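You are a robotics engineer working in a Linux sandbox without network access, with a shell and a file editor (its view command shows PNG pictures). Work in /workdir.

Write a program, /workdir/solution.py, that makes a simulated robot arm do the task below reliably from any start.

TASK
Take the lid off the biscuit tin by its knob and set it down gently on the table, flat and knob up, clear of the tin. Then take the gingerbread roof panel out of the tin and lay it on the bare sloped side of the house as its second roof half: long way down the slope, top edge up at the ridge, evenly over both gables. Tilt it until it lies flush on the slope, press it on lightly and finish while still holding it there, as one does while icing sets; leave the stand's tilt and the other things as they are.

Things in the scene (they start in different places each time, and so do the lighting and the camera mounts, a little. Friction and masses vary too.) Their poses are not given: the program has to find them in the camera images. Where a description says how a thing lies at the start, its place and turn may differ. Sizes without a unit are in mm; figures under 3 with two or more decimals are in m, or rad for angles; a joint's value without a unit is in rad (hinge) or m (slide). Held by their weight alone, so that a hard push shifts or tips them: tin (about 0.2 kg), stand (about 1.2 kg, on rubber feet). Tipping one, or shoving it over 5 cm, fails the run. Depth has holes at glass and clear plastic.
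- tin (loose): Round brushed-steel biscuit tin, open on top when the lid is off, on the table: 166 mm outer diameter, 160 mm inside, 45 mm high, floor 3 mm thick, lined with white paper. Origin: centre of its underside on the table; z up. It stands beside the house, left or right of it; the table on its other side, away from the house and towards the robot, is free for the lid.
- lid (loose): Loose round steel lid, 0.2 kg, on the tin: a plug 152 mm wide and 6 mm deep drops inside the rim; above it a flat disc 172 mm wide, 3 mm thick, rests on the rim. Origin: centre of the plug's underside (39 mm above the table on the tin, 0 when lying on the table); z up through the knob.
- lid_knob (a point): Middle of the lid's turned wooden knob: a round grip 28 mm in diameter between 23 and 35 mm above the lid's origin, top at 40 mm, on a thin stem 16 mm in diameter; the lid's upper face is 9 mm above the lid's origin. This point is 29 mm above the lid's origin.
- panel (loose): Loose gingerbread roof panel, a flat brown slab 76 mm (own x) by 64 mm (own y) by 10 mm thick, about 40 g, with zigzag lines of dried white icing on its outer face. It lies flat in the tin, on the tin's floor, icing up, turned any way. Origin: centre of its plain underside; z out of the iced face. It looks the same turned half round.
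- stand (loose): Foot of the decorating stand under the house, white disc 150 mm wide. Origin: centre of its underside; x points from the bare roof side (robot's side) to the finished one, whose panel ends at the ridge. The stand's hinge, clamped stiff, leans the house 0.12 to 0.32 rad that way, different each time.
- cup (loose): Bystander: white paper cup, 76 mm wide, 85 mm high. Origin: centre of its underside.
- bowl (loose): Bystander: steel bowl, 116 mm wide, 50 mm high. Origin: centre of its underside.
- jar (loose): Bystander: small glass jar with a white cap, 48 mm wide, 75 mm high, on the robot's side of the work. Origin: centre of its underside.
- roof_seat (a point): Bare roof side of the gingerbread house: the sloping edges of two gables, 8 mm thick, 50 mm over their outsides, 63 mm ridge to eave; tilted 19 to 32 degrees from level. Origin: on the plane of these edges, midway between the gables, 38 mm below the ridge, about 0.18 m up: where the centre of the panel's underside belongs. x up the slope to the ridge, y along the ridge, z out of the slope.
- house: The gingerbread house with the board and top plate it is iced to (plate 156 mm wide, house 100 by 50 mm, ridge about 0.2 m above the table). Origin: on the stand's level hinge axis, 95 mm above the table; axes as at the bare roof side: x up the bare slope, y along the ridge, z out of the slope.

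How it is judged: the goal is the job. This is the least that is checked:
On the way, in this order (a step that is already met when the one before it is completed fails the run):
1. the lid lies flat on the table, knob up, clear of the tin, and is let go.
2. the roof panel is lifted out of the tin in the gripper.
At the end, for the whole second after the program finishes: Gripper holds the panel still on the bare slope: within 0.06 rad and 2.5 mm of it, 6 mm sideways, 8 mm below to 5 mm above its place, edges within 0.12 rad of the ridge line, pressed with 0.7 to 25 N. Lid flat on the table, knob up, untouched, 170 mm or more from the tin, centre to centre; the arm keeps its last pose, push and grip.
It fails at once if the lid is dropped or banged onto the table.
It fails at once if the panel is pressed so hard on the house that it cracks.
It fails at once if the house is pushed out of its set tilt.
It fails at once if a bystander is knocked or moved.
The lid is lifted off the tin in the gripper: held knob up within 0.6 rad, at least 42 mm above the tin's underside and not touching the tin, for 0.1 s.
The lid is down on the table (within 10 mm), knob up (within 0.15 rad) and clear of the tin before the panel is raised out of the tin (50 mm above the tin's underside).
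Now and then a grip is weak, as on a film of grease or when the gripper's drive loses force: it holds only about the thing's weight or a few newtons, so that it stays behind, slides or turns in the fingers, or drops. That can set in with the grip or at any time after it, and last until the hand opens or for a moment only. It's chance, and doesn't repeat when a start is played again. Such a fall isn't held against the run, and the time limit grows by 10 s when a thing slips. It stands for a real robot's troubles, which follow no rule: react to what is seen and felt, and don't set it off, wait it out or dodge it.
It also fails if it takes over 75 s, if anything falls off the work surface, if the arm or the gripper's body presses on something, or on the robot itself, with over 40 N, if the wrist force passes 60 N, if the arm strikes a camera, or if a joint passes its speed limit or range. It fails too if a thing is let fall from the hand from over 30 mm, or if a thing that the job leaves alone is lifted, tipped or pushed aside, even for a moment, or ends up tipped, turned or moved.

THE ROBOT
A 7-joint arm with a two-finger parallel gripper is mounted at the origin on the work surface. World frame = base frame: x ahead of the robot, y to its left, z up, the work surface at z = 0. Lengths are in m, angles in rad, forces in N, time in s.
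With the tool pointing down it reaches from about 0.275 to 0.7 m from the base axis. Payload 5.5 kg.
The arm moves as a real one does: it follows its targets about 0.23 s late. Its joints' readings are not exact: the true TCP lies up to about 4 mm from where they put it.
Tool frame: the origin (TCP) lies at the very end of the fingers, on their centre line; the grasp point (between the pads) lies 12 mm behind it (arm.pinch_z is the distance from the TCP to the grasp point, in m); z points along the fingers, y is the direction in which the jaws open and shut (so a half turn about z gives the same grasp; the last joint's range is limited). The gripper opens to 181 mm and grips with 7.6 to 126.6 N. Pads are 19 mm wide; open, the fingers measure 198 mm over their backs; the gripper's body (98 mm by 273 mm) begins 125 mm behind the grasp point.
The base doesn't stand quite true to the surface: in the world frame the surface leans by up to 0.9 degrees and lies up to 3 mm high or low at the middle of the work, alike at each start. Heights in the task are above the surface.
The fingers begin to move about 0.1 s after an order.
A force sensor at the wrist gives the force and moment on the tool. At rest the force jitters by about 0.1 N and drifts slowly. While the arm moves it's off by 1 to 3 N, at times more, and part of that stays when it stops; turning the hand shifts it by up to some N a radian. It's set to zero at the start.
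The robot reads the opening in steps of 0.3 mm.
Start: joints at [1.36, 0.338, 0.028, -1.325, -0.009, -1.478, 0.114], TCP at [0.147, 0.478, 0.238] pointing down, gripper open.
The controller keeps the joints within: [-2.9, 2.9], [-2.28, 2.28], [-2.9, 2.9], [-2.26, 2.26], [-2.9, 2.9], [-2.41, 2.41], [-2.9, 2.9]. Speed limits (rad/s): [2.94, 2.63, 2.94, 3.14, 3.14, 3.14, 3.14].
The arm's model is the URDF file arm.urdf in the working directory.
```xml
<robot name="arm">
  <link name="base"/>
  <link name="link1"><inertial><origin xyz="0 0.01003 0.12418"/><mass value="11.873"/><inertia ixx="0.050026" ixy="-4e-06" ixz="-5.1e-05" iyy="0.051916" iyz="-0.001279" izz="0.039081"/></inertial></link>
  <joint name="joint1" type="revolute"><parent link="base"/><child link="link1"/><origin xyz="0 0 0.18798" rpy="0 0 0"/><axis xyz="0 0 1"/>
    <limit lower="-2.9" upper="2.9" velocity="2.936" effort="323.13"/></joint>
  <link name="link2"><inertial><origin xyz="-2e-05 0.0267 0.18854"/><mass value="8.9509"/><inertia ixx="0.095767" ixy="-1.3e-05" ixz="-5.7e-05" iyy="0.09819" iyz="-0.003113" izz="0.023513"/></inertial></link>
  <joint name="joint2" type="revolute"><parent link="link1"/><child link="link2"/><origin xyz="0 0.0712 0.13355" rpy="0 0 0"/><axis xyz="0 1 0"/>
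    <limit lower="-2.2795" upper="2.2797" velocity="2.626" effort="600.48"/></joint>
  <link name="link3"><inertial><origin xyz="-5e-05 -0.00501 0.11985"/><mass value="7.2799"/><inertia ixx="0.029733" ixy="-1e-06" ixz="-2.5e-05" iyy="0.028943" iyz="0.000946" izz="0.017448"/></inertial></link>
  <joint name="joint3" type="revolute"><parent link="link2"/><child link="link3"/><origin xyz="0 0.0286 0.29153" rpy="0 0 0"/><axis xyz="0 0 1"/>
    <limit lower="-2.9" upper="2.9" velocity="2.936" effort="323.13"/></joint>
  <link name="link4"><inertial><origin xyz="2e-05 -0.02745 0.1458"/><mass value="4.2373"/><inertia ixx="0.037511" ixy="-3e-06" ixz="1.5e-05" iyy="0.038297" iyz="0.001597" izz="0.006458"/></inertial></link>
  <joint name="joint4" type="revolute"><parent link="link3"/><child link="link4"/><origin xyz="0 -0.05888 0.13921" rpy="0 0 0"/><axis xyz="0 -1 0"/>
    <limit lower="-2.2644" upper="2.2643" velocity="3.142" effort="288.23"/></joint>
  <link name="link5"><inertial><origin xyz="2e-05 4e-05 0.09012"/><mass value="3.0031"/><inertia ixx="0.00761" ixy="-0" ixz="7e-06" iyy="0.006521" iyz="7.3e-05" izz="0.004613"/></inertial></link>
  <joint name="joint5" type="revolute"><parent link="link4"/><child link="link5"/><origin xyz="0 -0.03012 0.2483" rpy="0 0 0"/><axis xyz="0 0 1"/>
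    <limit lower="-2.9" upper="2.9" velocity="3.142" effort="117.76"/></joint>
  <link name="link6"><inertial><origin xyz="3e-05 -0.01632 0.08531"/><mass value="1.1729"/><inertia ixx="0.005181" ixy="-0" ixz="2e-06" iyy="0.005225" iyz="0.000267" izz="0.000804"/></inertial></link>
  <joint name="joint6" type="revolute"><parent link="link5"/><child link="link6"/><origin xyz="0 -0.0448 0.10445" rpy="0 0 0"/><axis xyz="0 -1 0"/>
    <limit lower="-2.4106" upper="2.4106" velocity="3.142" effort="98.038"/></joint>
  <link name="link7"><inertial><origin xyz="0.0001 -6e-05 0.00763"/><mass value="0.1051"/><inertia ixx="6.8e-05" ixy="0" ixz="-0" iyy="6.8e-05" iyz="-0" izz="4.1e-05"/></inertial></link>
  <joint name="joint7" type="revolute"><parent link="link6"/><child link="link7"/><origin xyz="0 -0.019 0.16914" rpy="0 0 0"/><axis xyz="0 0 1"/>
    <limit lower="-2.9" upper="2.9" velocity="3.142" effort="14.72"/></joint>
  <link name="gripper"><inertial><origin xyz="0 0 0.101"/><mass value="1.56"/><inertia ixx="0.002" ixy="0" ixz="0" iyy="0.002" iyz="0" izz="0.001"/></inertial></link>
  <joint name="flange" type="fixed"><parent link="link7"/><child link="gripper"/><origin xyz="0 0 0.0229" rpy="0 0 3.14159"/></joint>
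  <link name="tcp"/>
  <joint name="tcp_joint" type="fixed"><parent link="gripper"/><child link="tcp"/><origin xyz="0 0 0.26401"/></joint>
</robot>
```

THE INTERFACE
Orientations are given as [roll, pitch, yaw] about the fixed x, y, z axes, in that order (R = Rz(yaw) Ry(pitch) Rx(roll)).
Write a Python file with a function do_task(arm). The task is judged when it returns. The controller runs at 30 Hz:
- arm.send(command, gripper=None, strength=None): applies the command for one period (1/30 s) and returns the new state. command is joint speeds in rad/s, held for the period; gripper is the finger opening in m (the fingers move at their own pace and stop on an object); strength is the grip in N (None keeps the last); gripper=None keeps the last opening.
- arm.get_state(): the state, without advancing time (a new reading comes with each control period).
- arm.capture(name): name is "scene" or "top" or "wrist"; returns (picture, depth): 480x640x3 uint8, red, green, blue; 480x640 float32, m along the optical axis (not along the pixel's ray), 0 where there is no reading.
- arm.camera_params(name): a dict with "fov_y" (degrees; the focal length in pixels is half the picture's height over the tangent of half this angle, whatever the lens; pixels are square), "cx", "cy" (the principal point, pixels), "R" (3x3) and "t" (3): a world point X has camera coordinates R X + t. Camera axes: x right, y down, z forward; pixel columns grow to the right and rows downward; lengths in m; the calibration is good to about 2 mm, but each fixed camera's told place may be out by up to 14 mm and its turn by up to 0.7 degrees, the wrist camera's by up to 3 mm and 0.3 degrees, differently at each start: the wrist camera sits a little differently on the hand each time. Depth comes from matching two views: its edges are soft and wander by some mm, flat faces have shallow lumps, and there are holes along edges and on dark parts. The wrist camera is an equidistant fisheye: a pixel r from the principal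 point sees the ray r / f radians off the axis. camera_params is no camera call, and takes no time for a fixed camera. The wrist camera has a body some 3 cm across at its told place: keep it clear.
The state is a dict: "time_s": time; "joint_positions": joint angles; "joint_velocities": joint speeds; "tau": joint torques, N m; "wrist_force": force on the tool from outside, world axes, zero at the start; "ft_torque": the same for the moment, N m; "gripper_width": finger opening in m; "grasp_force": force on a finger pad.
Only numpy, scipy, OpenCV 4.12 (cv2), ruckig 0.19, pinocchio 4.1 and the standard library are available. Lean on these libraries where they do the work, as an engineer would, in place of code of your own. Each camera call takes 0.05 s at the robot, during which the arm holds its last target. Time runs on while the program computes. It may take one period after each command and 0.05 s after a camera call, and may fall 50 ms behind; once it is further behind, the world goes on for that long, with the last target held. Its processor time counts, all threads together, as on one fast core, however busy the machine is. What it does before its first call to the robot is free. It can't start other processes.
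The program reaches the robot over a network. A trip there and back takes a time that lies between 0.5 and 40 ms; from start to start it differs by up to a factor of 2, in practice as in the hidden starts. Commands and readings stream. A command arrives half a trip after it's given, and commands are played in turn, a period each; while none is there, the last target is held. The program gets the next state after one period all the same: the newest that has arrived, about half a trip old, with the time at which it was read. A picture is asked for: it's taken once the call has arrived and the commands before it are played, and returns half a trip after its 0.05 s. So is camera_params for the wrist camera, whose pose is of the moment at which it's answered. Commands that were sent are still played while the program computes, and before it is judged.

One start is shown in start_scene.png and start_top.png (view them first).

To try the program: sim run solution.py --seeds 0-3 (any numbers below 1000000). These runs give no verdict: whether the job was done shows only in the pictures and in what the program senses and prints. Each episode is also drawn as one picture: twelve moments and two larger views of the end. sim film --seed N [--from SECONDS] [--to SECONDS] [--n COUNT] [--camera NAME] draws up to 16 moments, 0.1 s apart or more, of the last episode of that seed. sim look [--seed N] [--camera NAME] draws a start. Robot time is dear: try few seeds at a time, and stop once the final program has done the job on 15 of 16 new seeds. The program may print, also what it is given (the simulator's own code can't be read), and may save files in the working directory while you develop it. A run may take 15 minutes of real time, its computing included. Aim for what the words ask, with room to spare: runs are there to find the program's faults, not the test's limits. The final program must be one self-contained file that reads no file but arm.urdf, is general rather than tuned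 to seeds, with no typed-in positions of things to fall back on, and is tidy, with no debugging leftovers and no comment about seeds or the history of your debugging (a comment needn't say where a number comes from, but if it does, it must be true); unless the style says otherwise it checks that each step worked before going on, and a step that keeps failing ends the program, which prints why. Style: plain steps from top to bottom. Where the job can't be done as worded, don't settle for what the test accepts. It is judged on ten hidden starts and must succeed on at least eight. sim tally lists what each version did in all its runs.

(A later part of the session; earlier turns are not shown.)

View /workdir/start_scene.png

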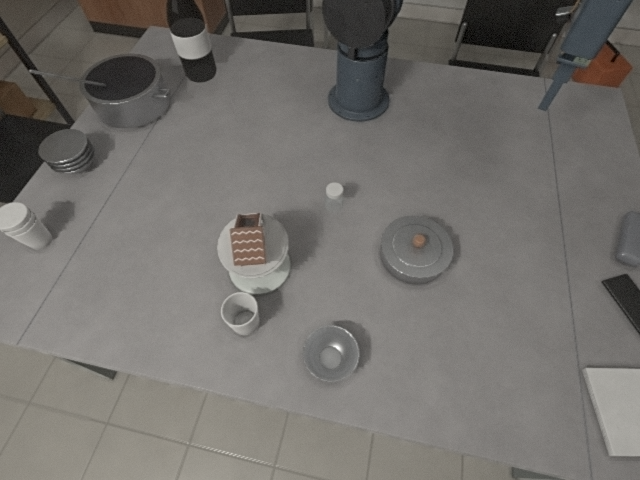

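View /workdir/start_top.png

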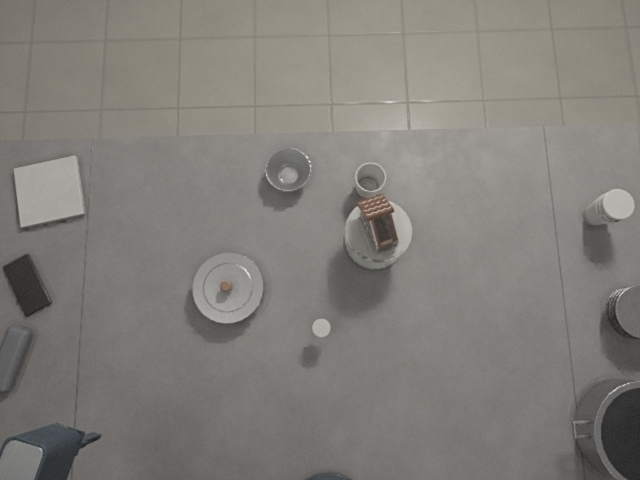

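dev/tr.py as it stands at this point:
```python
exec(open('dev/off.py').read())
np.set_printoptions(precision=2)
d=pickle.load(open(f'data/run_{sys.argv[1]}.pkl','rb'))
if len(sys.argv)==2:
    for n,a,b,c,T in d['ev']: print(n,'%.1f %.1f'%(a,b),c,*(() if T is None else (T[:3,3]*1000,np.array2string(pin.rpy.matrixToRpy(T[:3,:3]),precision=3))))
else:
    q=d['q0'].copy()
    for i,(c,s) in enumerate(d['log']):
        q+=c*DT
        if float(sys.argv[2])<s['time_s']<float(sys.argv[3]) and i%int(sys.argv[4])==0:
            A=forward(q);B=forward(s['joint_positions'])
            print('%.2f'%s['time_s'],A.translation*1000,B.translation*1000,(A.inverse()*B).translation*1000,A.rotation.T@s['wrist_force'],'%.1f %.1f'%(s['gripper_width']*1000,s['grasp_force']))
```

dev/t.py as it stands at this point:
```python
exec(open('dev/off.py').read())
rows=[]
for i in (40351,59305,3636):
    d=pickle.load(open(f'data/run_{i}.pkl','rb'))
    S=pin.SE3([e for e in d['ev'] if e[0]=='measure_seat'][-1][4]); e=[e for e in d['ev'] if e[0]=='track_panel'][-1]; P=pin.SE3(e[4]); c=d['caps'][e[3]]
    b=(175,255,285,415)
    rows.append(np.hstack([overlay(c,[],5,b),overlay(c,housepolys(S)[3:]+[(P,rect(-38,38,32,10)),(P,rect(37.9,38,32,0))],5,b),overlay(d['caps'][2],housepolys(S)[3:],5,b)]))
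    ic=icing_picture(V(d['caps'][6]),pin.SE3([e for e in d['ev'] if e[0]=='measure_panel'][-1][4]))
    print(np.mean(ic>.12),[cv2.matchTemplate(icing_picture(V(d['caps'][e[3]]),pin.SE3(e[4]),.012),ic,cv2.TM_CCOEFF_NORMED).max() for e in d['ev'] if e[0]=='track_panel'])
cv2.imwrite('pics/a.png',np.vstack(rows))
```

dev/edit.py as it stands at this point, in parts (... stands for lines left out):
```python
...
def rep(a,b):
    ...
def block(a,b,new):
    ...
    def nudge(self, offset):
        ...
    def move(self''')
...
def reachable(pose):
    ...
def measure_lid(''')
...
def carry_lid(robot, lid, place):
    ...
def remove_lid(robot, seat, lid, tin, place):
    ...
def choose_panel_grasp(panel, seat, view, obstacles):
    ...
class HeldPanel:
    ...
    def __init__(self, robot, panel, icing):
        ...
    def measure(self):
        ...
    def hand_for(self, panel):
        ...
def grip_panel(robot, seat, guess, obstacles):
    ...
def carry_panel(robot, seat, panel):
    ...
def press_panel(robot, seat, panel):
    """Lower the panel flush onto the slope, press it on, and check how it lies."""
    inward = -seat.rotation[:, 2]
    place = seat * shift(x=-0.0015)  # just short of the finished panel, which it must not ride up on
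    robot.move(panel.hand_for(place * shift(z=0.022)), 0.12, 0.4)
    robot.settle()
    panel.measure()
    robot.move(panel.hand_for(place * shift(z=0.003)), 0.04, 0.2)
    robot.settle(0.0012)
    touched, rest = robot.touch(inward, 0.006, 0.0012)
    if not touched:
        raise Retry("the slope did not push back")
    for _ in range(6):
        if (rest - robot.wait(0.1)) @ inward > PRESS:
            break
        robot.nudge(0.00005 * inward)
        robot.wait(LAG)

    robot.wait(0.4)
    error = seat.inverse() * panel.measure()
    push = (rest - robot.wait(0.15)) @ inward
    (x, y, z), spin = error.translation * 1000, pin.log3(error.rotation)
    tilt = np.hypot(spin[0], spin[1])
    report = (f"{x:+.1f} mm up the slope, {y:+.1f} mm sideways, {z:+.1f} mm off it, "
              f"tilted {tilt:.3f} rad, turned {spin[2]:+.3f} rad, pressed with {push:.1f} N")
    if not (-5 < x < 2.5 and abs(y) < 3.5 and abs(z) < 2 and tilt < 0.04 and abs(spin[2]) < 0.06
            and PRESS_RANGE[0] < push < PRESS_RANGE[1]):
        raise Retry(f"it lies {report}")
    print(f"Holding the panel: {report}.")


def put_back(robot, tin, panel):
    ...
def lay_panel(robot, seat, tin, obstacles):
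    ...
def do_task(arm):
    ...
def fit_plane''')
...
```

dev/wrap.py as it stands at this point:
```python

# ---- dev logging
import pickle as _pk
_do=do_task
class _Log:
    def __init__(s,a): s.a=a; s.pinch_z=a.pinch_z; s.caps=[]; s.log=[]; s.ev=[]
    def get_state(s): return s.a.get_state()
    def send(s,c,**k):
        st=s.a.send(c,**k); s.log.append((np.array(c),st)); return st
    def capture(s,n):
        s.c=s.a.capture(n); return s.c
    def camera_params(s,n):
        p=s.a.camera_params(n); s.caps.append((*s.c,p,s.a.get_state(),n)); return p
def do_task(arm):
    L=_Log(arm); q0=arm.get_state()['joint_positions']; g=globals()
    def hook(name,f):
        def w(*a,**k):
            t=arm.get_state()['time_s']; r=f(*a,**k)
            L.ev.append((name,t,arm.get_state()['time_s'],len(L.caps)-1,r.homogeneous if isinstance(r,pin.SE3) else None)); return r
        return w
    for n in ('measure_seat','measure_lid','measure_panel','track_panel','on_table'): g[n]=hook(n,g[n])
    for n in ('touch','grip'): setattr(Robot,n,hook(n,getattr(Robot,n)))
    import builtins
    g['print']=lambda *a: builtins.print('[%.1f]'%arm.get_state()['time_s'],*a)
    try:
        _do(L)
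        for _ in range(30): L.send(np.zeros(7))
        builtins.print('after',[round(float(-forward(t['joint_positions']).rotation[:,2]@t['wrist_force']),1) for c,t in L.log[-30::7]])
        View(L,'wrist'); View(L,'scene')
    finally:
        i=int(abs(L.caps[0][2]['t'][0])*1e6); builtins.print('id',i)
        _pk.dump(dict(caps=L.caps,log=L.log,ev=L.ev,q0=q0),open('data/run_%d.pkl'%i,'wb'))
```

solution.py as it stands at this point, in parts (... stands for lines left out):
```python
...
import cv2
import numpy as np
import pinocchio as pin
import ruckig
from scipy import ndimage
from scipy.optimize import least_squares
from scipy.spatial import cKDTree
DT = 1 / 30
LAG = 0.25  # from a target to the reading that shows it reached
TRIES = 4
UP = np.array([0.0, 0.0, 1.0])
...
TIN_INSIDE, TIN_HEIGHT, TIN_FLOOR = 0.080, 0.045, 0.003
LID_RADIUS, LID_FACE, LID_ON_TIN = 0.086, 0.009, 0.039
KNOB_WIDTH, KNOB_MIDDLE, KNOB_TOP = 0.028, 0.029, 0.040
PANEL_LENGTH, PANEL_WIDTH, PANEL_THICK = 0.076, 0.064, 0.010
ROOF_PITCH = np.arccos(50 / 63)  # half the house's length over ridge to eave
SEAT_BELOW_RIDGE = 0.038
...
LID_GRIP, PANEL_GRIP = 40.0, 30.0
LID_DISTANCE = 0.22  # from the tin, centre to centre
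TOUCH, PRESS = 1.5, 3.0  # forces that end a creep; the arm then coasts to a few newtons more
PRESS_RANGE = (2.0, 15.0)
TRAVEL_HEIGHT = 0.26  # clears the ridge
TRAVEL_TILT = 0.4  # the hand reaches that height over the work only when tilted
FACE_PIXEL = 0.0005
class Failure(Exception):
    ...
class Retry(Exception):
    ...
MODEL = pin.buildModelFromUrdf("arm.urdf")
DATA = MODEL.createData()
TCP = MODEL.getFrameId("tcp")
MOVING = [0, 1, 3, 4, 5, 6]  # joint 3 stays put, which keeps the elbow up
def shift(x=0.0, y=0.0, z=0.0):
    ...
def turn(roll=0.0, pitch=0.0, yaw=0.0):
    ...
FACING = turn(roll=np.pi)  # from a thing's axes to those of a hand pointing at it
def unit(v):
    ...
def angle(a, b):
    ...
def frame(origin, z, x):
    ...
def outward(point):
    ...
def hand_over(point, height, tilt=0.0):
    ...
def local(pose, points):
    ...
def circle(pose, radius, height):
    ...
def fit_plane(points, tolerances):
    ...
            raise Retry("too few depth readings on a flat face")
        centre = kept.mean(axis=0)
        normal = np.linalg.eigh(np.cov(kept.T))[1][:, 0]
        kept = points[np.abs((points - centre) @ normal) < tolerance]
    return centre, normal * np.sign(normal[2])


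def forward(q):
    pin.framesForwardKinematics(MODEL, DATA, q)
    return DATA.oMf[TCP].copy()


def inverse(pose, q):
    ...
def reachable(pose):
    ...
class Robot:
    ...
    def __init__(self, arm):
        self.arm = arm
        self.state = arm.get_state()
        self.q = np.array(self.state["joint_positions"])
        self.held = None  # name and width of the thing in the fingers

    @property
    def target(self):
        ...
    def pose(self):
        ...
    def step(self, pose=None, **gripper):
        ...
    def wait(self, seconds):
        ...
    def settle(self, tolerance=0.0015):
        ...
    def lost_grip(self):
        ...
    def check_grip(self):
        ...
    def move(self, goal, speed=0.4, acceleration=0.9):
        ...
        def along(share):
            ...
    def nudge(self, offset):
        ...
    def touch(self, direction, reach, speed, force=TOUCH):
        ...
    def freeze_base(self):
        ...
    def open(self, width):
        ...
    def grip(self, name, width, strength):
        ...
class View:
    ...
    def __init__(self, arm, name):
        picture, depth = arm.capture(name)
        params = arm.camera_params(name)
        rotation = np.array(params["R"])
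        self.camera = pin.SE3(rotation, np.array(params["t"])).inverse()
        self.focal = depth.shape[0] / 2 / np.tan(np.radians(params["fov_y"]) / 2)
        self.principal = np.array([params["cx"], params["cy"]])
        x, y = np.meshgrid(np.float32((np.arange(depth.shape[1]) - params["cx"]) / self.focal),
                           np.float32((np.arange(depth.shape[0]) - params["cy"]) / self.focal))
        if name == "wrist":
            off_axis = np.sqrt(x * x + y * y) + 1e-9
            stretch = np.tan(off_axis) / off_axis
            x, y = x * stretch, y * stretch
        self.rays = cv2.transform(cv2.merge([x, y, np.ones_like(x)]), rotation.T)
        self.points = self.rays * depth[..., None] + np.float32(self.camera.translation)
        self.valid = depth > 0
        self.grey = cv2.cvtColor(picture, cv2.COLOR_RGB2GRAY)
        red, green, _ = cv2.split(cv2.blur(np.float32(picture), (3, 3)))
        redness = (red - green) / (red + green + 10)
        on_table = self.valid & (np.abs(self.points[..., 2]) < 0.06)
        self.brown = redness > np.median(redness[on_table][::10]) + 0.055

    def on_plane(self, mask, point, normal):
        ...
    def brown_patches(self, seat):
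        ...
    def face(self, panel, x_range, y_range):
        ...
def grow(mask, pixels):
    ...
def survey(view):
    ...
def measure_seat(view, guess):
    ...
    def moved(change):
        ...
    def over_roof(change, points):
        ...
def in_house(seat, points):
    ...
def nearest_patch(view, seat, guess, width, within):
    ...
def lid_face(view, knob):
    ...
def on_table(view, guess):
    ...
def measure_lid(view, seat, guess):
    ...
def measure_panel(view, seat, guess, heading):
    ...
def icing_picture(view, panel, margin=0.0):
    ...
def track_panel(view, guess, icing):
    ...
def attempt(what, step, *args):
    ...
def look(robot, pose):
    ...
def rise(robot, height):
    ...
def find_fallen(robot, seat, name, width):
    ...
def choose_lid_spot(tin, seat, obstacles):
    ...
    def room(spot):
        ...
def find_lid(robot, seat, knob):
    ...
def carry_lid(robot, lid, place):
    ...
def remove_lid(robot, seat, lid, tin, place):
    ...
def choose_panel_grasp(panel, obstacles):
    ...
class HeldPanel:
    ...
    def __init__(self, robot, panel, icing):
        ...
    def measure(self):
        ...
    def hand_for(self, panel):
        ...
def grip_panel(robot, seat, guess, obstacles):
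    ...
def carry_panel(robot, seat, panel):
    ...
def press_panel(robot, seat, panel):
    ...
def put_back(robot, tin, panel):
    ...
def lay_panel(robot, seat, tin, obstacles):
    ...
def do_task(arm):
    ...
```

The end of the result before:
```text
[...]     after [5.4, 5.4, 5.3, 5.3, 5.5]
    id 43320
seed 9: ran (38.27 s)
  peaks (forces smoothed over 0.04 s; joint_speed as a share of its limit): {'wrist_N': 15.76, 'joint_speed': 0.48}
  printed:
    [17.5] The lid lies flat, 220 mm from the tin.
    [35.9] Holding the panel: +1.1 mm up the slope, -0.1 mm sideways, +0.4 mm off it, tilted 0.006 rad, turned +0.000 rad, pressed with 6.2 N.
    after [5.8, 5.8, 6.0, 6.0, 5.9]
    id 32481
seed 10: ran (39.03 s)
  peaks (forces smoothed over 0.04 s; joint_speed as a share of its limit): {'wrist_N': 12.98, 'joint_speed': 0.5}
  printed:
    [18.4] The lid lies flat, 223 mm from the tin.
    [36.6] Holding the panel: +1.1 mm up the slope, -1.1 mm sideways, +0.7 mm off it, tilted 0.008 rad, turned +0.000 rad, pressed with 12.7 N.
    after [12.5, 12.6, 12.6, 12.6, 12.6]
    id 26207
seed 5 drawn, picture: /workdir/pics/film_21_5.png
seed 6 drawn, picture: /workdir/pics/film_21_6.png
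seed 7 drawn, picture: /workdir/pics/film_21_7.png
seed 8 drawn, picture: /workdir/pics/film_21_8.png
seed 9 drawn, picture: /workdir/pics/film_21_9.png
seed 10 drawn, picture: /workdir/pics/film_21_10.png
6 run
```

```bash
cd /workdir; python3 dev/tr.py 26207; python3 dev/tr.py 26207 35 36.7 2; python3 dev/tr.py 32481;  python3 dev/tr.py 32481 22.5 26 5; sim tally
```

```bash
cd /workdir; sed -n '/^# -* steps/,$p' solution.py
```

```text
measure_seat 3.9 3.9 1 [ 672.9  -201.78  186.22] [-0.017 -0.415  0.272]
measure_seat 5.0 5.0 2 [ 672.46 -202.22  186.71] [-0.019 -0.406  0.273]
measure_lid 8.0 8.0 3 [553.23  51.59  37.23] [-0.007  0.001  0.093]
grip 9.8 10.3 3
on_table 14.0 14.0 4 [477.5  257.81  -6.17] [-0.007  0.004  0.495]
touch 15.1 16.5 4
measure_lid 18.4 18.4 5 [475.65 260.61  -4.98] [-0.007  0.007  0.502]
measure_panel 20.1 20.1 6 [550.81  44.91   0.13] [-0.002  0.007  1.593]
touch 23.7 25.3 6
grip 25.3 25.8 6
track_panel 27.1 27.1 7 [548.02  39.41  64.49] [-0.001  0.005  1.593]
track_panel 31.7 31.7 8 [ 665.07 -204.24  205.7 ] [-0.018 -0.445  0.275]
touch 32.7 35.9 8
track_panel 36.5 36.5 9 [ 673.47 -203.12  187.83] [-0.021 -0.398  0.273]
35.04 [ 676.33 -204.18  194.2 ] [ 676.95 -204.99  195.7 ] [ 0.88  0.98 -1.24] [0.01 0.11 0.13] 63.5 30.0
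35.11 [ 676.36 -204.17  194.13] [ 677.01 -205.    195.65] [ 0.92  1.   -1.26] [-0.31  0.28  0.31] 63.5 30.0
35.17 [ 676.39 -204.16  194.06] [ 677.07 -205.    195.61] [ 0.95  1.02 -1.28] [-0.26  0.12  0.18] 63.5 30.0
35.24 [ 676.43 -204.16  193.98] [ 677.13 -205.01  195.56] [ 0.98  1.04 -1.29] [-0.2   0.14  0.18] 63.5 30.0
35.31 [ 676.46 -204.15  193.91] [ 677.19 -205.01  195.52] [ 1.01  1.05 -1.31] [-0.03  0.25  0.13] 63.5 30.0
35.38 [ 676.49 -204.14  193.83] [ 677.23 -205.01  195.47] [ 1.03  1.07 -1.33] [-0.18 -0.01 -0.07] 63.5 30.0
35.44 [ 676.52 -204.14  193.76] [ 677.27 -205.02  195.42] [ 1.05  1.08 -1.35] [-0.1   0.19 -0.38] 63.5 30.0
35.51 [ 676.55 -204.13  193.69] [ 677.32 -205.02  195.39] [ 1.08  1.09 -1.39] [-0.34 -0.2  -0.98] 63.5 30.0
35.58 [ 676.58 -204.12  193.61] [ 677.36 -205.02  195.35] [ 1.09  1.1  -1.42] [-0.47 -0.35 -1.91] 63.5 30.0
35.64 [ 676.61 -204.11  193.54] [ 677.39 -205.02  195.33] [ 1.11  1.11 -1.46] [-0.76 -0.39 -3.04] 63.5 30.0
35.71 [ 676.51 -204.14  193.78] [ 677.43 -205.02  195.3 ] [ 1.14  1.12 -1.17] [-0.82 -0.51 -4.12] 63.5 30.0
35.77 [ 676.51 -204.14  193.78] [ 677.44 -205.02  195.28] [ 1.15  1.13 -1.14] [-0.84 -0.85 -5.05] 63.5 30.0
35.84 [ 676.51 -204.14  193.78] [ 677.41 -205.04  195.15] [ 1.07  1.13 -1.03] [  1.31  -0.34 -11.1 ] 63.5 30.0
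35.91 [ 676.51 -204.14  193.78] [ 677.4  -205.04  195.11] [ 1.05  1.13 -1.  ] [  1.29  -0.42 -12.47] 63.5 30.0
35.98 [ 676.51 -204.13  193.78] [ 677.41 -205.04  195.12] [ 1.05  1.14 -1.  ] [  1.41  -0.42 -12.58] 63.5 30.0
36.04 [ 676.51 -204.13  193.78] [ 677.41 -205.05  195.12] [ 1.05  1.14 -1.  ] [  1.28  -0.48 -12.54] 63.5 30.0
36.11 [ 676.51 -204.13  193.78] [ 677.41 -205.04  195.12] [ 1.05  1.14 -1.  ] [  1.23  -0.71 -12.64] 63.5 30.0
36.17 [ 676.51 -204.13  193.78] [ 677.41 -205.04  195.11] [ 1.05  1.13 -1.  ] [  1.39  -0.46 -12.66] 63.5 30.0
36.24 [ 676.51 -204.13  193.78] [ 677.4  -205.04  195.12] [ 1.05  1.14 -1.01] [  1.22  -0.52 -12.46] 63.5 30.0
36.31 [ 676.51 -204.13  193.78] [ 677.4  -205.04  195.11] [ 1.05  1.13 -1.  ] [  1.26  -0.45 -12.66] 63.5 30.0
36.38 [ 676.51 -204.13  193.78] [ 677.41 -205.04  195.12] [ 1.05  1.14 -1.  ] [  1.27  -0.53 -12.44] 63.5 30.0
36.44 [ 676.51 -204.13  193.78] [ 677.41 -205.04  195.12] [ 1.05  1.14 -1.  ] [  1.29  -0.42 -12.28] 63.5 30.0
36.57 [ 676.51 -204.13  193.78] [ 677.41 -205.04  195.11] [ 1.05  1.14 -1.  ] [  1.19  -0.44 -12.43] 63.5 30.0
36.63 [ 676.51 -204.13  193.78] [ 677.41 -205.04  195.12] [ 1.05  1.14 -1.  ] [  1.4   -0.42 -12.67] 63.5 30.0
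measure_seat 3.1 3.1 1 [541.08  76.02 187.08] [-0.014 -0.394  0.331]
measure_seat 4.2 4.2 2 [540.93  75.07 186.63] [-0.008 -0.4    0.357]
measure_lid 7.2 7.2 3 [ 521.03 -218.24   45.08] [-0.01  -0.011 -0.396]
grip 8.8 9.4 3
on_table 13.1 13.1 4 [ 334.07 -334.29    6.68] [-0.006 -0.018 -0.786]
touch 14.1 15.6 4
measure_lid 17.5 17.5 5 [ 334.2  -334.28    8.14] [-0.008 -0.016 -0.785]
measure_panel 19.1 19.1 6 [ 508.68 -215.12    8.1 ] [-0.015  0.006  0.758]
touch 22.5 25.2 6
grip 25.2 25.7 6
track_panel 27.0 27.0 7 [ 508.03 -216.12   72.13] [-0.012  0.001  0.757]
track_panel 31.3 31.3 8 [532.97  72.15 207.8 ] [-0.008 -0.4    0.357]
touch 32.4 35.1 8
track_panel 35.7 35.7 9 [541.78  75.28 187.48] [-0.01  -0.406  0.357]
22.57 [ 508.64 -215.02   15.1 ] [ 509.67 -214.44   15.93] [ 1.14  0.3  -0.83] [-0.2   0.13  0.11] 80.1 0.0
22.74 [ 508.64 -215.02   15.1 ] [ 509.39 -214.77   15.65] [ 0.71  0.35 -0.55] [-0.27  0.24 -0.05] 80.1 0.0
22.91 [ 508.64 -215.03   14.43] [ 509.22 -215.09   15.49] [ 0.38  0.46 -1.05] [-0.49  0.11  0.18] 80.1 0.0
23.07 [ 508.64 -215.04   13.76] [ 509.17 -215.13   15.  ] [ 0.31  0.45 -1.23] [-0.43  0.18 -0.05] 80.1 0.0
23.24 [ 508.65 -215.05   13.1 ] [ 509.14 -215.11   14.33] [ 0.31  0.4  -1.23] [-0.3   0.05 -0.07] 80.1 0.0
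23.41 [ 508.65 -215.06   12.43] [ 509.16 -215.08   13.67] [ 0.34  0.38 -1.24] [-0.18  0.22 -0.14] 80.1 0.0
23.57 [ 508.65 -215.07   11.76] [ 509.18 -215.06   13.02] [ 0.37  0.37 -1.25] [-0.27  0.2  -0.12] 80.1 0.0
23.74 [ 508.66 -215.08   11.1 ] [ 509.19 -215.04   12.35] [ 0.4   0.36 -1.25] [-0.46  0.1   0.15] 80.1 0.0
23.91 [ 508.66 -215.09   10.43] [ 509.14 -215.33   11.73] [ 0.17  0.53 -1.29] [-0.29 -0.01 -0.03] 80.1 0.0
24.07 [ 508.67 -215.1     9.76] [ 509.15 -215.31   11.06] [ 0.2   0.51 -1.29] [-0.52  0.42  0.17] 80.1 0.0
24.24 [ 508.67 -215.1     9.1 ] [ 509.17 -215.29   10.39] [ 0.23  0.5  -1.29] [-0.26  0.01  0.24] 80.1 0.0
24.41 [ 508.67 -215.11    8.43] [ 509.18 -215.27    9.72] [ 0.25  0.48 -1.28] [-0.28  0.33  0.07] 80.1 0.0
24.57 [ 508.68 -215.12    7.76] [ 509.2  -215.24    9.05] [ 0.29  0.46 -1.28] [-0.37  0.28  0.25] 80.1 0.0
24.74 [ 508.68 -215.13    7.1 ] [ 509.2  -215.22    8.38] [ 0.31  0.44 -1.27] [-0.13  0.21  0.05] 80.1 0.0
24.91 [ 508.68 -215.14    6.43] [ 509.22 -215.21    7.74] [ 0.34  0.43 -1.3 ] [-0.18 -0.37 -5.72] 80.1 2.9
25.07 [ 508.68 -215.13    7.3 ] [ 509.23 -215.22    7.69] [ 0.33  0.45 -0.39] [ -0.59  -2.22 -14.61] 80.1 7.3
25.24 [ 508.68 -215.13    7.3 ] [ 509.22 -215.22    7.69] [ 0.33  0.44 -0.39] [ -0.59  -2.23 -14.68] 80.1 7.3
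25.41 [ 508.68 -215.13    7.3 ] [ 509.24 -215.23    7.69] [ 0.34  0.46 -0.39] [ -0.12  -1.28 -13.69] 63.9 32.5
25.57 [ 508.68 -215.13    7.3 ] [ 509.24 -215.23    7.69] [ 0.34  0.46 -0.39] [ -0.28  -0.98 -13.5 ] 63.9 32.1
25.74 [ 508.68 -215.13    7.32] [ 509.24 -215.23    7.69] [ 0.34  0.47 -0.37] [ -0.16  -1.13 -13.46] 63.9 32.1
25.91 [ 508.68 -215.13   11.28] [ 509.24 -215.23    7.69] [0.36 0.41 3.6 ] [ -0.04  -1.06 -13.65] 63.9 32.1
version 1, dev/cap.py: 6 runs, on seeds 0-5; peak wrist force 0 N, highest fall 0 mm, largest shift of a thing to be left alone 0 mm
version 2, dev/ex.py: 3 runs, on seeds 0-2; peak wrist force 2 N, highest fall 0 mm, largest shift of a thing to be left alone 0 mm
version 3, dev/run.py: 2 runs, on seeds 0-1; peak wrist force 24 N, highest fall 0 mm, largest shift of a thing to be left alone 0 mm
version 4, dev/run.py: 4 runs, on seeds 1-4; peak wrist force 12 N, highest fall 0 mm, largest shift of a thing to be left alone 0 mm
version 5, dev/run.py: 6 runs, on seeds 5-10; peak wrist force 16 N, highest fall 0 mm, largest shift of a thing to be left alone 0 mm
The program as it stands hasn't run.
```

```text
# ---------------------------------------------------------------- steps

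def attempt(what, step, *args):
    """Run a step until it works, a few times at most."""
    for _ in range(TRIES):
        try:
            return step(*args)
        except Retry as trouble:
            reason = trouble
            print(f"{what}: {reason}")
    raise Failure(f"{what} failed {TRIES} times, last because {reason}")


def look(robot, pose):
    robot.move(pose)
    robot.settle()
    return View(robot.arm, "wrist")


def rise(robot, height):
    robot.move(shift(z=max(0.0, height - robot.target.translation[2])) * robot.target)


def find_fallen(robot, seat, name, width):
    """Look for a thing that is not in the hand, and bring the hand high over it."""
    last = robot.pose.translation
    rise(robot, min(last[2] + 0.05, TRAVEL_HEIGHT))
    robot.move(hand_over(last, TRAVEL_HEIGHT, TRAVEL_TILT))
    robot.open(0.12)
    for back in (0.0, 0.15):
        robot.move(hand_over(last - back * outward(last), TRAVEL_HEIGHT, TRAVEL_TILT))
        robot.settle(0.005)
        for camera in ("wrist", "scene", "top"):
            patch = nearest_patch(View(robot.arm, camera), seat, last, width, 0.3)
            if patch is not None:
                robot.move(hand_over(patch[1], TRAVEL_HEIGHT, TRAVEL_TILT))
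                return patch[1]
    raise Failure(f"the {name} fell and no camera shows it")


def choose_lid_spot(tin, seat, obstacles):
    """A free spot beyond the tin from the house and towards the robot, with a free way there."""
    wanted = unit(unit((tin - seat.translation)[:2]) - unit(tin[:2]))
    low, tall = cKDTree(obstacles[:, :2]), cKDTree(obstacles[obstacles[:, 2] > 0.12, :2])

    def room(spot):
        for_lid = low.query(np.linspace(tin[:2], spot, 7)[2:])[0].min() - LID_RADIUS
        for_hand = tall.query(spot)[0] - 0.15
        return min(for_lid, for_hand)

    headings = np.arctan2(wanted[1], wanted[0]) + np.linspace(-1, 1, 21)
    spots = tin[:2] + LID_DISTANCE * np.column_stack([np.cos(headings), np.sin(headings)])
    spots = [spot for spot in spots if 0.32 < np.linalg.norm(spot) < 0.68 and room(spot) > 0.015]
    if not spots:
        raise Failure("there is no free spot for the lid")
    return max(spots, key=lambda spot: min(room(spot), 0.06) + 0.1 * (spot - tin[:2]) @ wanted)


def find_lid(robot, seat, knob):
    robot.step(gripper=0.06)
    pose = hand_over(knob - 0.01 * outward(knob), max(0.085, knob[2] + 0.04))
    return attempt("finding the lid", lambda: measure_lid(look(robot, pose), seat, knob))


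def carry_lid(robot, lid, place):
    """Grip the knob, carry the lid just over the tin's rim and lower it until the table bears it."""
    in_hand = (shift(z=KNOB_MIDDLE) * FACING * shift(z=robot.arm.pinch_z)).inverse()
    grasp = lid * in_hand.inverse()
    robot.move(grasp * shift(z=-0.04))
    robot.move(grasp, 0.08, 0.3)
    robot.settle()
    robot.grip("lid", KNOB_WIDTH, LID_GRIP)

    over_place = place * shift(z=TIN_HEIGHT + 0.022)
    lift = over_place.translation[2] - lid.translation[2] + LID_RADIUS * angle(lid.rotation[:, 2], UP)
    robot.move(shift(z=lift) * grasp, 0.08, 0.3)
    robot.settle(0.003)
    robot.move(over_place * in_hand.inverse(), 0.25, 0.6)
    robot.move(place * shift(z=0.024) * in_hand.inverse(), 0.12, 0.5)
    robot.settle(0.003)
    robot.check_grip()

    # The lid may have slid or swung in the fingers, so its height over the table is measured afresh.
    view, hand = View(robot.arm, "wrist"), robot.pose
    knob = (hand * shift(z=-robot.arm.pinch_z)).translation
    point, normal = lid_face(view, knob)
    lid = frame(knob + ((point - knob) @ normal - LID_FACE) * normal, normal, hand.rotation[:, 0])
    robot.move(on_table(view, place) * shift(z=0.003) * lid.inverse() * hand, 0.04, 0.3)
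    robot.settle()
    if not robot.touch(-UP, 0.014, 0.003)[0]:
        raise Failure("the lid was lowered but the table was not felt")


def remove_lid(robot, seat, lid, tin, place):
    """Set the lid down at its place, and again from wherever it is until it is seen lying well."""
    for _ in range(TRIES):
        try:
            carry_lid(robot, lid, place)
            robot.open(0.06)
            rise(robot, 0.07)
            knob = (place * shift(z=KNOB_MIDDLE)).translation
        except Retry as trouble:
            if robot.held:
                raise Failure(f"the lid cannot be set down: {trouble}")
            print(f"moving the lid: {trouble}")
            robot.open(0.06)
            knob = find_fallen(robot, seat, "lid", KNOB_WIDTH)
        lid = find_lid(robot, seat, knob)
        x, y, z = local(tin, lid.translation)
        if np.hypot(x, y) > LID_DISTANCE - 0.03 and abs(z) < 0.01 and angle(lid.rotation[:, 2], UP) < 0.06:
            print(f"The lid lies flat, {np.hypot(x, y) * 1000:.0f} mm from the tin.")
            return lid
    raise Failure("the lid could not be set down flat and clear of the tin")


def choose_panel_grasp(panel, obstacles):
    """A grasp across the panel's width, square on if there is room, at which the hand meets nothing else."""
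    points = obstacles[local(panel, obstacles)[:, 2] > PANEL_THICK]
    for pitch in (0.0, 0.25, -0.25, 0.5, -0.5):
        for aside in (0.0, 0.004, -0.004):
            grasp = panel * FACING * shift(y=aside) * turn(pitch=pitch)
            x, y, z = local(grasp, points).T
            at_fingers = (np.abs(x) < 0.013) & (np.abs(y) < np.where(z < -0.06, 0.065, 0.051)) & (z < 0)
            at_body = (np.abs(x) < 0.058) & (np.abs(y) < 0.146) & (z < -0.128)
            if np.sum(at_fingers | at_body) < 2 and reachable(grasp * shift(z=-0.075)):
                return grasp
    raise Failure("the panel lies where the gripper cannot get at it")


class HeldPanel:
    """The panel's pose in the tool frame, kept up to date with the wrist camera."""

    def __init__(self, robot, panel, icing):
        self.robot, self.icing = robot, icing
        self.in_hand = robot.pose.inverse() * panel

    def measure(self):
        self.robot.check_grip()
        view, hand = View(self.robot.arm, "wrist"), self.robot.pose
        panel = track_panel(view, hand * self.in_hand, self.icing)
        self.in_hand = hand.inverse() * panel
        return panel

    def hand_for(self, panel):
        return panel * self.in_hand.inverse()


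def grip_panel(robot, seat, guess, obstacles):
    """Measure the panel, lower the fingertips to what it lies on, and grip it across its width."""
    robot.step(gripper=0.12)
    if np.linalg.norm((guess - seat.translation)[:2]) > 0.2:
        view = look(robot, hand_over(guess - 0.03 * outward(guess), max(0.1, guess[2] + 0.07)))
    else:
        view = look(robot, hand_over(guess - 0.06 * outward(guess), TRAVEL_HEIGHT, TRAVEL_TILT))
    panel = measure_panel(view, seat, guess, outward(guess))
    icing = icing_picture(view, panel)
    if np.mean(icing > 0.12) < 0.03:
        raise Failure("the panel lies icing down, and this program cannot turn it over")

    grasp = choose_panel_grasp(panel, obstacles)
    robot.step(gripper=PANEL_WIDTH + 0.016)
    robot.move(grasp * shift(z=-0.07))
    robot.settle(0.003)
    robot.move(grasp * shift(z=-0.007), 0.08, 0.3)
    robot.settle()
    robot.touch(grasp.rotation[:, 2], 0.012, 0.004)
    if local(panel, robot.pose.translation)[2] > 0.006:
        raise Retry("the fingertips did not come down beside the panel")
    robot.grip("panel", PANEL_WIDTH, PANEL_GRIP)
    return HeldPanel(robot, panel, icing)


def carry_panel(robot, seat, panel):
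    """Lift the panel out, see that it came along, and bring it over the slope."""
    robot.move(shift(z=0.065) * robot.target, 0.15, 0.5)
    robot.settle(0.004)
    panel.measure()
    over_seat = panel.hand_for(seat * shift(z=0.07))
    if panel.in_hand.translation[2] > 0.006 or not reachable(over_seat):
        raise Retry("the panel sits badly in the fingers")
    robot.move(hand_over(robot.target.translation, TRAVEL_HEIGHT, TRAVEL_TILT))
    robot.move(over_seat)


def press_panel(robot, seat, panel):
    """Lower the panel flush onto the slope, press it on, and check how it lies."""
    inward = -seat.rotation[:, 2]
    robot.move(panel.hand_for(seat * shift(z=0.022)), 0.12, 0.4)
    robot.settle()
    panel.measure()
    robot.move(panel.hand_for(seat * shift(z=0.0025)), 0.04, 0.2)
    robot.settle(0.0012)
    touched, rest = robot.touch(inward, 0.0055, 0.0012, PRESS)
    if not touched:
        raise Retry("the slope did not push back")
    robot.freeze_base()

    robot.wait(0.5)
    error = seat.inverse() * panel.measure()
    push = (rest - robot.wait(0.15)) @ inward
    (x, y, z), spin = error.translation * 1000, pin.log3(error.rotation)
    tilt = np.hypot(spin[0], spin[1])
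    report = (f"{x:+.1f} mm up the slope, {y:+.1f} mm sideways, {z:+.1f} mm off it, "
              f"tilted {tilt:.3f} rad, turned {spin[2]:+.3f} rad, pressed with {push:.1f} N")
    if not (-4 < x < 3.5 and abs(y) < 3.5 and abs(z) < 2 and tilt < 0.04 and abs(spin[2]) < 0.06
            and PRESS_RANGE[0] < push < PRESS_RANGE[1]):
        raise Retry(f"it lies {report}")
    print(f"Holding the panel: {report}.")


def put_back(robot, tin, panel):
    """Lay the panel in the tin and let go, for a fresh grip."""
    if robot.target.translation[2] > 0.12:
        robot.move(robot.target * shift(z=-0.05), 0.1, 0.3)
        robot.move(hand_over(tin.translation, TRAVEL_HEIGHT, TRAVEL_TILT), 0.35, 0.6)
    robot.move(hand_over(tin.translation, 0.06), 0.3, 0.6)
    robot.settle(0.003)
    try:
        floor = frame((tin * shift(z=TIN_FLOOR)).translation, tin.rotation[:, 2], panel.measure().rotation[:, 0])
        robot.move(panel.hand_for(floor * shift(z=0.012)), 0.1, 0.4)
        robot.settle()
    except Retry:
        if not robot.held:
            raise
    robot.touch(-UP, robot.target.translation[2] - tin.translation[2], 0.01)
    robot.open(PANEL_WIDTH + 0.016)
    rise(robot, 0.085)


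def lay_panel(robot, seat, tin, obstacles):
    """Take the panel to the roof; after a slip, get it back to rest and start over."""
    guess = tin.translation
    for _ in range(TRIES):
        try:
            panel = grip_panel(robot, seat, guess, obstacles)
            carry_panel(robot, seat, panel)
            press_panel(robot, seat, panel)
            return
        except Retry as trouble:
            print(f"laying the panel: {trouble}")
        if robot.held:
            try:
                put_back(robot, tin, panel)
                guess = tin.translation
                continue
            except Retry as trouble:
                print(f"putting the panel back: {trouble}")
        guess = find_fallen(robot, seat, "panel", PANEL_LENGTH)
    raise Failure(f"the panel could not be laid in {TRIES} tries")


def do_task(arm):
    robot = Robot(arm)
    try:
        # 1. Find the tin and the house from above.
        knob, seat, obstacles = attempt("surveying the table", lambda: survey(View(arm, "top")))

        # 2. Measure the bare slope while the hand is empty: from afar, then squarely and closer.
        rise(robot, TRAVEL_HEIGHT)
        for distance in (0.08, 0.06):
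            pose = seat * shift(x=0.01, z=distance) * FACING
            seat = attempt("measuring the roof", lambda: measure_seat(look(robot, pose), seat))

        # 3. Move the lid to a free spot on the table.
        robot.move(hand_over(knob, TRAVEL_HEIGHT, TRAVEL_TILT))
        lid = find_lid(robot, seat, knob)
        tin = lid * shift(z=-LID_ON_TIN)
        obstacles[:, :2] += (tin.translation - knob)[:2]  # the top camera's offset
        obstacles = obstacles[np.linalg.norm(local(tin, obstacles)[:, :2], axis=1) > LID_RADIUS + 0.015]
        spot = choose_lid_spot(tin.translation, seat, obstacles)
        x, y, _ = local(tin, np.r_[spot, 0.0])
        place = frame((tin * shift(x, y)).translation, tin.rotation[:, 2], outward(spot))
        lid = remove_lid(robot, seat, lid, tin, place)

        # 4. Lay the panel on the slope and keep holding it.
        rim, grip = circle(tin, TIN_INSIDE, TIN_HEIGHT), circle(lid, KNOB_WIDTH / 2, KNOB_TOP)
        lay_panel(robot, seat, tin, np.vstack([obstacles, rim, grip]))
    except Failure as failure:
        print(f"Stopped: {failure}")
```

```bash
cd /workdir; cat > dev/t.py <<'E'
exec(open('dev/off.py').read())
for i in (26207,32481,43320,56378,32309):
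    d=pickle.load(open(f'data/run_{i}.pkl','rb'))
    for e in d['ev']:
        if e[0]=='track_panel':
            T=forward(d['caps'][e[3]][3]['joint_positions']).inverse()*pin.SE3(e[4])*FACING; print(i,T.translation*1000,pin.log3(T.rotation))
E
python3 dev/t.py; python3 dev/tr.py 26207 27 32 1 | awk '{print $1,$(NF-1),$NF}' | uniq -f1
cat dev/ed.py - > dev/e3.py <<'E'
rep('''        self.held = None  # name and width of the thing in the fingers
''','''        self.held = None  # name and width of the thing in the fingers
        self.hand_in_camera = camera_pose(arm.camera_params("wrist")).inverse() * self.pose
''')
rep('''def forward(q):''','''def camera_pose(params):
    return pin.SE3(np.array(params["R"]), np.array(params["t"])).inverse()


def forward(q):''')
rep('''        rotation = np.array(params["R"])
        self.camera = pin.SE3(rotation, np.array(params["t"])).inverse()
''','''        self.camera = camera_pose(params)
''')
rep('np.ones_like(x)]), rotation.T)','np.ones_like(x)]), self.camera.rotation)')
rep('''        view, hand = View(self.robot.arm, "wrist"), self.robot.pose
''','''        view = View(self.robot.arm, "wrist")
        hand = view.camera * self.robot.hand_in_camera
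''')
rep('''    robot.settle(0.004)
    panel.measure()''','''    robot.wait(0.1)
    panel.measure()''')
rep('''    robot.move(grasp * shift(z=-0.007), 0.08, 0.3)''','''    robot.move(grasp * shift(z=-0.006), 0.08, 0.3)''')
rep('0.012, 0.004)','0.011, 0.0035)')
block('def press_panel','    robot.freeze_base()','''def line_up_panel(robot, seat, panel):
    """Correct for the panel's seat in the fingers well above the slope, so that the way in is straight."""
    robot.move(panel.hand_for(seat * shift(z=0.07)), 0.15, 0.5)
    robot.wait(0.2)
    panel.measure()
    planned = panel.in_hand
    robot.move(panel.hand_for(seat * shift(z=0.05)), 0.12, 0.4)
    robot.move(panel.hand_for(seat * shift(z=0.018)), 0.12, 0.4)
    robot.settle(0.003)
    panel.measure()
    slip = planned.inverse() * panel.in_hand
    if np.linalg.norm(slip.translation) > 0.0015 or np.linalg.norm(pin.log3(slip.rotation)) > 0.03:
        raise Retry("the panel is moving in the fingers")


def press_panel(robot, seat, panel):
    """Lower the panel flush onto the slope and press it on. Return whether it is seen to lie well."""
    attempt("lining up the panel", lambda: line_up_panel(robot, seat, panel), robot)
    inward = -seat.rotation[:, 2]
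    robot.move(shift(*0.0155 * inward) * robot.target, 0.04, 0.2)
    robot.settle(0.0012)
    touched, rest = robot.touch(inward, 0.0055, 0.0012, PRESS)
    if not touched:
        raise Retry("the slope did not push back")
''')
# simpler: one loop of two approaches
rep('''    if np.linalg.norm(slip.translation) > 0.0015 or np.linalg.norm(pin.log3(slip.rotation)) > 0.03:
        raise Retry("the panel is moving in the fingers")


def press_panel(robot, seat, panel):
    """Lower the panel flush onto the slope and press it on. Return whether it is seen to lie well."""
    attempt("lining up the panel", lambda: line_up_panel(robot, seat, panel), robot)
    inward = -seat.rotation[:, 2]
    robot.move(shift(*0.0155 * inward) * robot.target, 0.04, 0.2)
''','''    if np.linalg.norm(slip.translation) > 0.0015 or np.linalg.norm(pin.log3(slip.rotation)) > 0.03:
        print("laying the panel: it has moved in the fingers")
        return False

    inward = -seat.rotation[:, 2]
    robot.move(seat * shift(z=0.0025) * planned.inverse(), 0.04, 0.2)
''')
rep('''def line_up_panel(robot, seat, panel):
    """Correct for the panel's seat in the fingers well above the slope, so that the way in is straight."""
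''','''def press_panel(robot, seat, panel):
    """Lower the panel flush onto the slope and press it on. Return whether it is seen to lie well."""
    # Corrections are made high up: a joint that reverses near the slope sticks, then jumps.
''')
rep('''        raise Retry(f"it lies {report}")
    print(f"Holding the panel: {report}.")
''','''        print(f"laying the panel: it lies {report}")
        return False
    print(f"Holding the panel: {report}.")
    return True
''')
rep('''            press_panel(robot, seat, panel)
            return
''','''            if any(press_panel(robot, seat, panel) for _ in range(2)):
                return
''')
rep('''def attempt(what, step, *args):''','def attempt(what, step):')
rep('step(*args)','step()')
open('solution.py','w').write(s)
E
python3 dev/e3.py
cat > dev/fault.py <<'E'

# ---- dev fault injection: open the fingers for a moment, N s after the k-th grip
_PLANS={61956:{0:0.1,2:0.1},32309:{0:2.1,2:4.0},56378:{0:1.75,1.5:'back'},43320:{1:2.6},32481:{1:6.9}}
_send=_Log.send
def _fsend(s,c,**k):
    plan=_PLANS.get(int(abs(s.caps[0][2]['t'][0])*1e6),{}); g=[e for e in s.ev if e[0]=='grip']; n=len(g)-1
    if n in plan and not hasattr(s,'done%d'%n):
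        t=s.a.get_state()['time_s']-g[-1][2]-plan[n]
        if 0<t<.25: k=dict(gripper=.04 if n==0 else .072)
        elif t>=.25: k=dict(gripper=0.); setattr(s,'done%d'%n,1); print('INJECTED',n)
    return _send(s,c,**k)
_Log.send=_fsend
_pp=press_panel; _once=[]
def press_panel(robot,seat,panel):
    r=_pp(robot,seat,panel)
    if 1.5 in _PLANS.get(int(abs(robot.arm.caps[0][2]['t'][0])*1e6),{}) and not _once: _once.append(1); raise Retry('INJECTED')
    return r
E
python3 - <<'E'
s=open('/workdir/dev/wrap.py').read()
s=s.replace("p=s.a.camera_params(n); s.caps","p=s.a.camera_params(n)\n        if not hasattr(s,'c'): return p\n        s.caps")
open('/workdir/dev/wrap.py','w').write(s)
E
cat solution.py dev/wrap.py dev/fault.py > dev/run_faults.py; sim run dev/run_faults.py --seeds 5-9
```

```text
26207 [-5.3198 -3.0469  3.3363] [0.0009 0.0026 0.0003]
26207 [-5.5996 -3.04    5.6537] [0.0033 0.0411 0.0003]
26207 [-5.6676 -3.0499  5.5617] [0.0037 0.0313 0.0004]
32481 [-0.8821  0.0307 -0.3772] [0.0029 0.0048 0.0004]
32481 [-1.3156  0.0373 -0.4091] [0.0034 0.0029 0.0003]
32481 [-0.841   0.0387 -0.4031] [0.0017 0.0075 0.0003]
43320 [-1.4914 -1.708  -0.4166] [-0.0041 -0.006  -0.0006]
43320 [-0.9803 -1.7203 -0.4635] [-0.0047 -0.006  -0.0006]
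43320 [-0.9596 -1.7355 -0.4973] [-0.0062 -0.0159 -0.0006]
56378 [-3.5329 -1.7844 -1.2062] [-0.0049 -0.003   0.0003]
56378 [-3.4153 -1.7748 -1.1407] [-0.0021 -0.006   0.0002]
56378 [-3.4888 -1.7797 -1.232 ] [-0.0034 -0.0178  0.0003]
32309 [ 0.3738  0.0402 -1.7672] [ 0.0076 -0.0009 -0.0005]
32309 [ 0.4707  0.0039 -1.7998] [ 0.0074  0.0001 -0.0005]
32309 [ 0.3849  0.015  -1.7869] [ 0.0065 -0.0108 -0.0005]
27.01 63.5 30.0
27.04 63.9 9.5
27.07 63.9 4.2
27.16 63.5 30.0
seed 5: ran (38.77 s, 0.12 s of it while the program computed)
  peaks (forces smoothed over 0.04 s; joint_speed as a share of its limit): {'wrist_N': 7.72, 'joint_speed': 0.47}
  printed:
    [10.4] INJECTED 0
    [17.7] The lid lies flat, 218 mm from the tin.
    [36.3] Holding the panel: +0.8 mm up the slope, -0.1 mm sideways, +0.2 mm off it, tilted 0.005 rad, turned -0.001 rad, pressed with 5.6 N.
    after [5.6, 5.5, 5.6, 5.6, 5.6]
    id 61956
seed 6: ran (50.63 s)
  peaks (forces smoothed over 0.04 s; joint_speed as a share of its limit): {'wrist_N': 13.91, 'joint_speed': 0.42}
  printed:
    [12.3] INJECTED 0
    [12.8] moving the lid: the lid slipped out of the fingers
    [28.6] The lid lies flat, 221 mm from the tin.
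    [42.0] INJECTED 2
    [42.8] laying the panel: the panel slipped out of the fingers
    [48.2] Stopped: the panel lies icing down, and this program cannot turn it over
    after [0.3, 0.1, 0.2, 0.4, 0.1]
    id 32309
seed 7: ran (65.08 s, 0.06 s of it while the program computed)
  peaks (forces smoothed over 0.04 s; joint_speed as a share of its limit): {'wrist_N': 11.81, 'joint_speed': 0.48}
  printed:
    [11.8] INJECTED 0
    [12.3] moving the lid: the lid slipped out of the fingers
    [17.4] The lid lies flat, 215 mm from the tin.
    [36.8] Holding the panel: +0.2 mm up the slope, +0.2 mm sideways, +0.2 mm off it, tilted 0.009 rad, turned +0.000 rad, pressed with 5.1 N.
    [36.8] laying the panel: INJECTED
    [62.6] Holding the panel: +0.6 mm up the slope, -0.1 mm sideways, +0.2 mm off it, tilted 0.009 rad, turned +0.000 rad, pressed with 5.3 N.
    after [5.0, 5.0, 4.9, 5.0, 4.9]
    id 56378
seed 8: ran (35.67 s)
  peaks (forces smoothed over 0.04 s; joint_speed as a share of its limit): {'wrist_N': 5.42, 'joint_speed': 0.38}
  printed:
    [18.0] The lid lies flat, 222 mm from the tin.
    [28.5] INJECTED 1
    [29.2] laying the panel: the panel slipped out of the fingers
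    [33.3] Stopped: the panel lies icing down, and this program cannot turn it over
    after [-0.2, -0.0, -0.2, -0.3, -0.1]
    id 43320
seed 9: ran (47.24 s, 0.05 s of it while the program computed)
  peaks (forces smoothed over 0.04 s; joint_speed as a share of its limit): {'wrist_N': 13.79, 'joint_speed': 0.48}
  printed:
    [17.5] The lid lies flat, 220 mm from the tin.
    [32.9] INJECTED 1
    [33.2] laying the panel: the panel slipped out of the fingers
    [37.8] laying the panel: the wrist camera does not show the panel
    [40.5] laying the panel: the wrist camera does not show the panel
    [43.3] laying the panel: the wrist camera does not show the panel
    [44.8] Stopped: the panel could not be laid in 4 tries
    after [-1.0, -0.2, 0.2, 0.1, 0.1]
    id 32481
seed 5 drawn, picture: /workdir/pics/film_26_5.png
seed 6 drawn, picture: /workdir/pics/film_26_6.png
seed 7 drawn, picture: /workdir/pics/film_26_7.png
seed 8 drawn, picture: /workdir/pics/film_26_8.png
seed 9 drawn, picture: /workdir/pics/film_26_9.png
5 run
```

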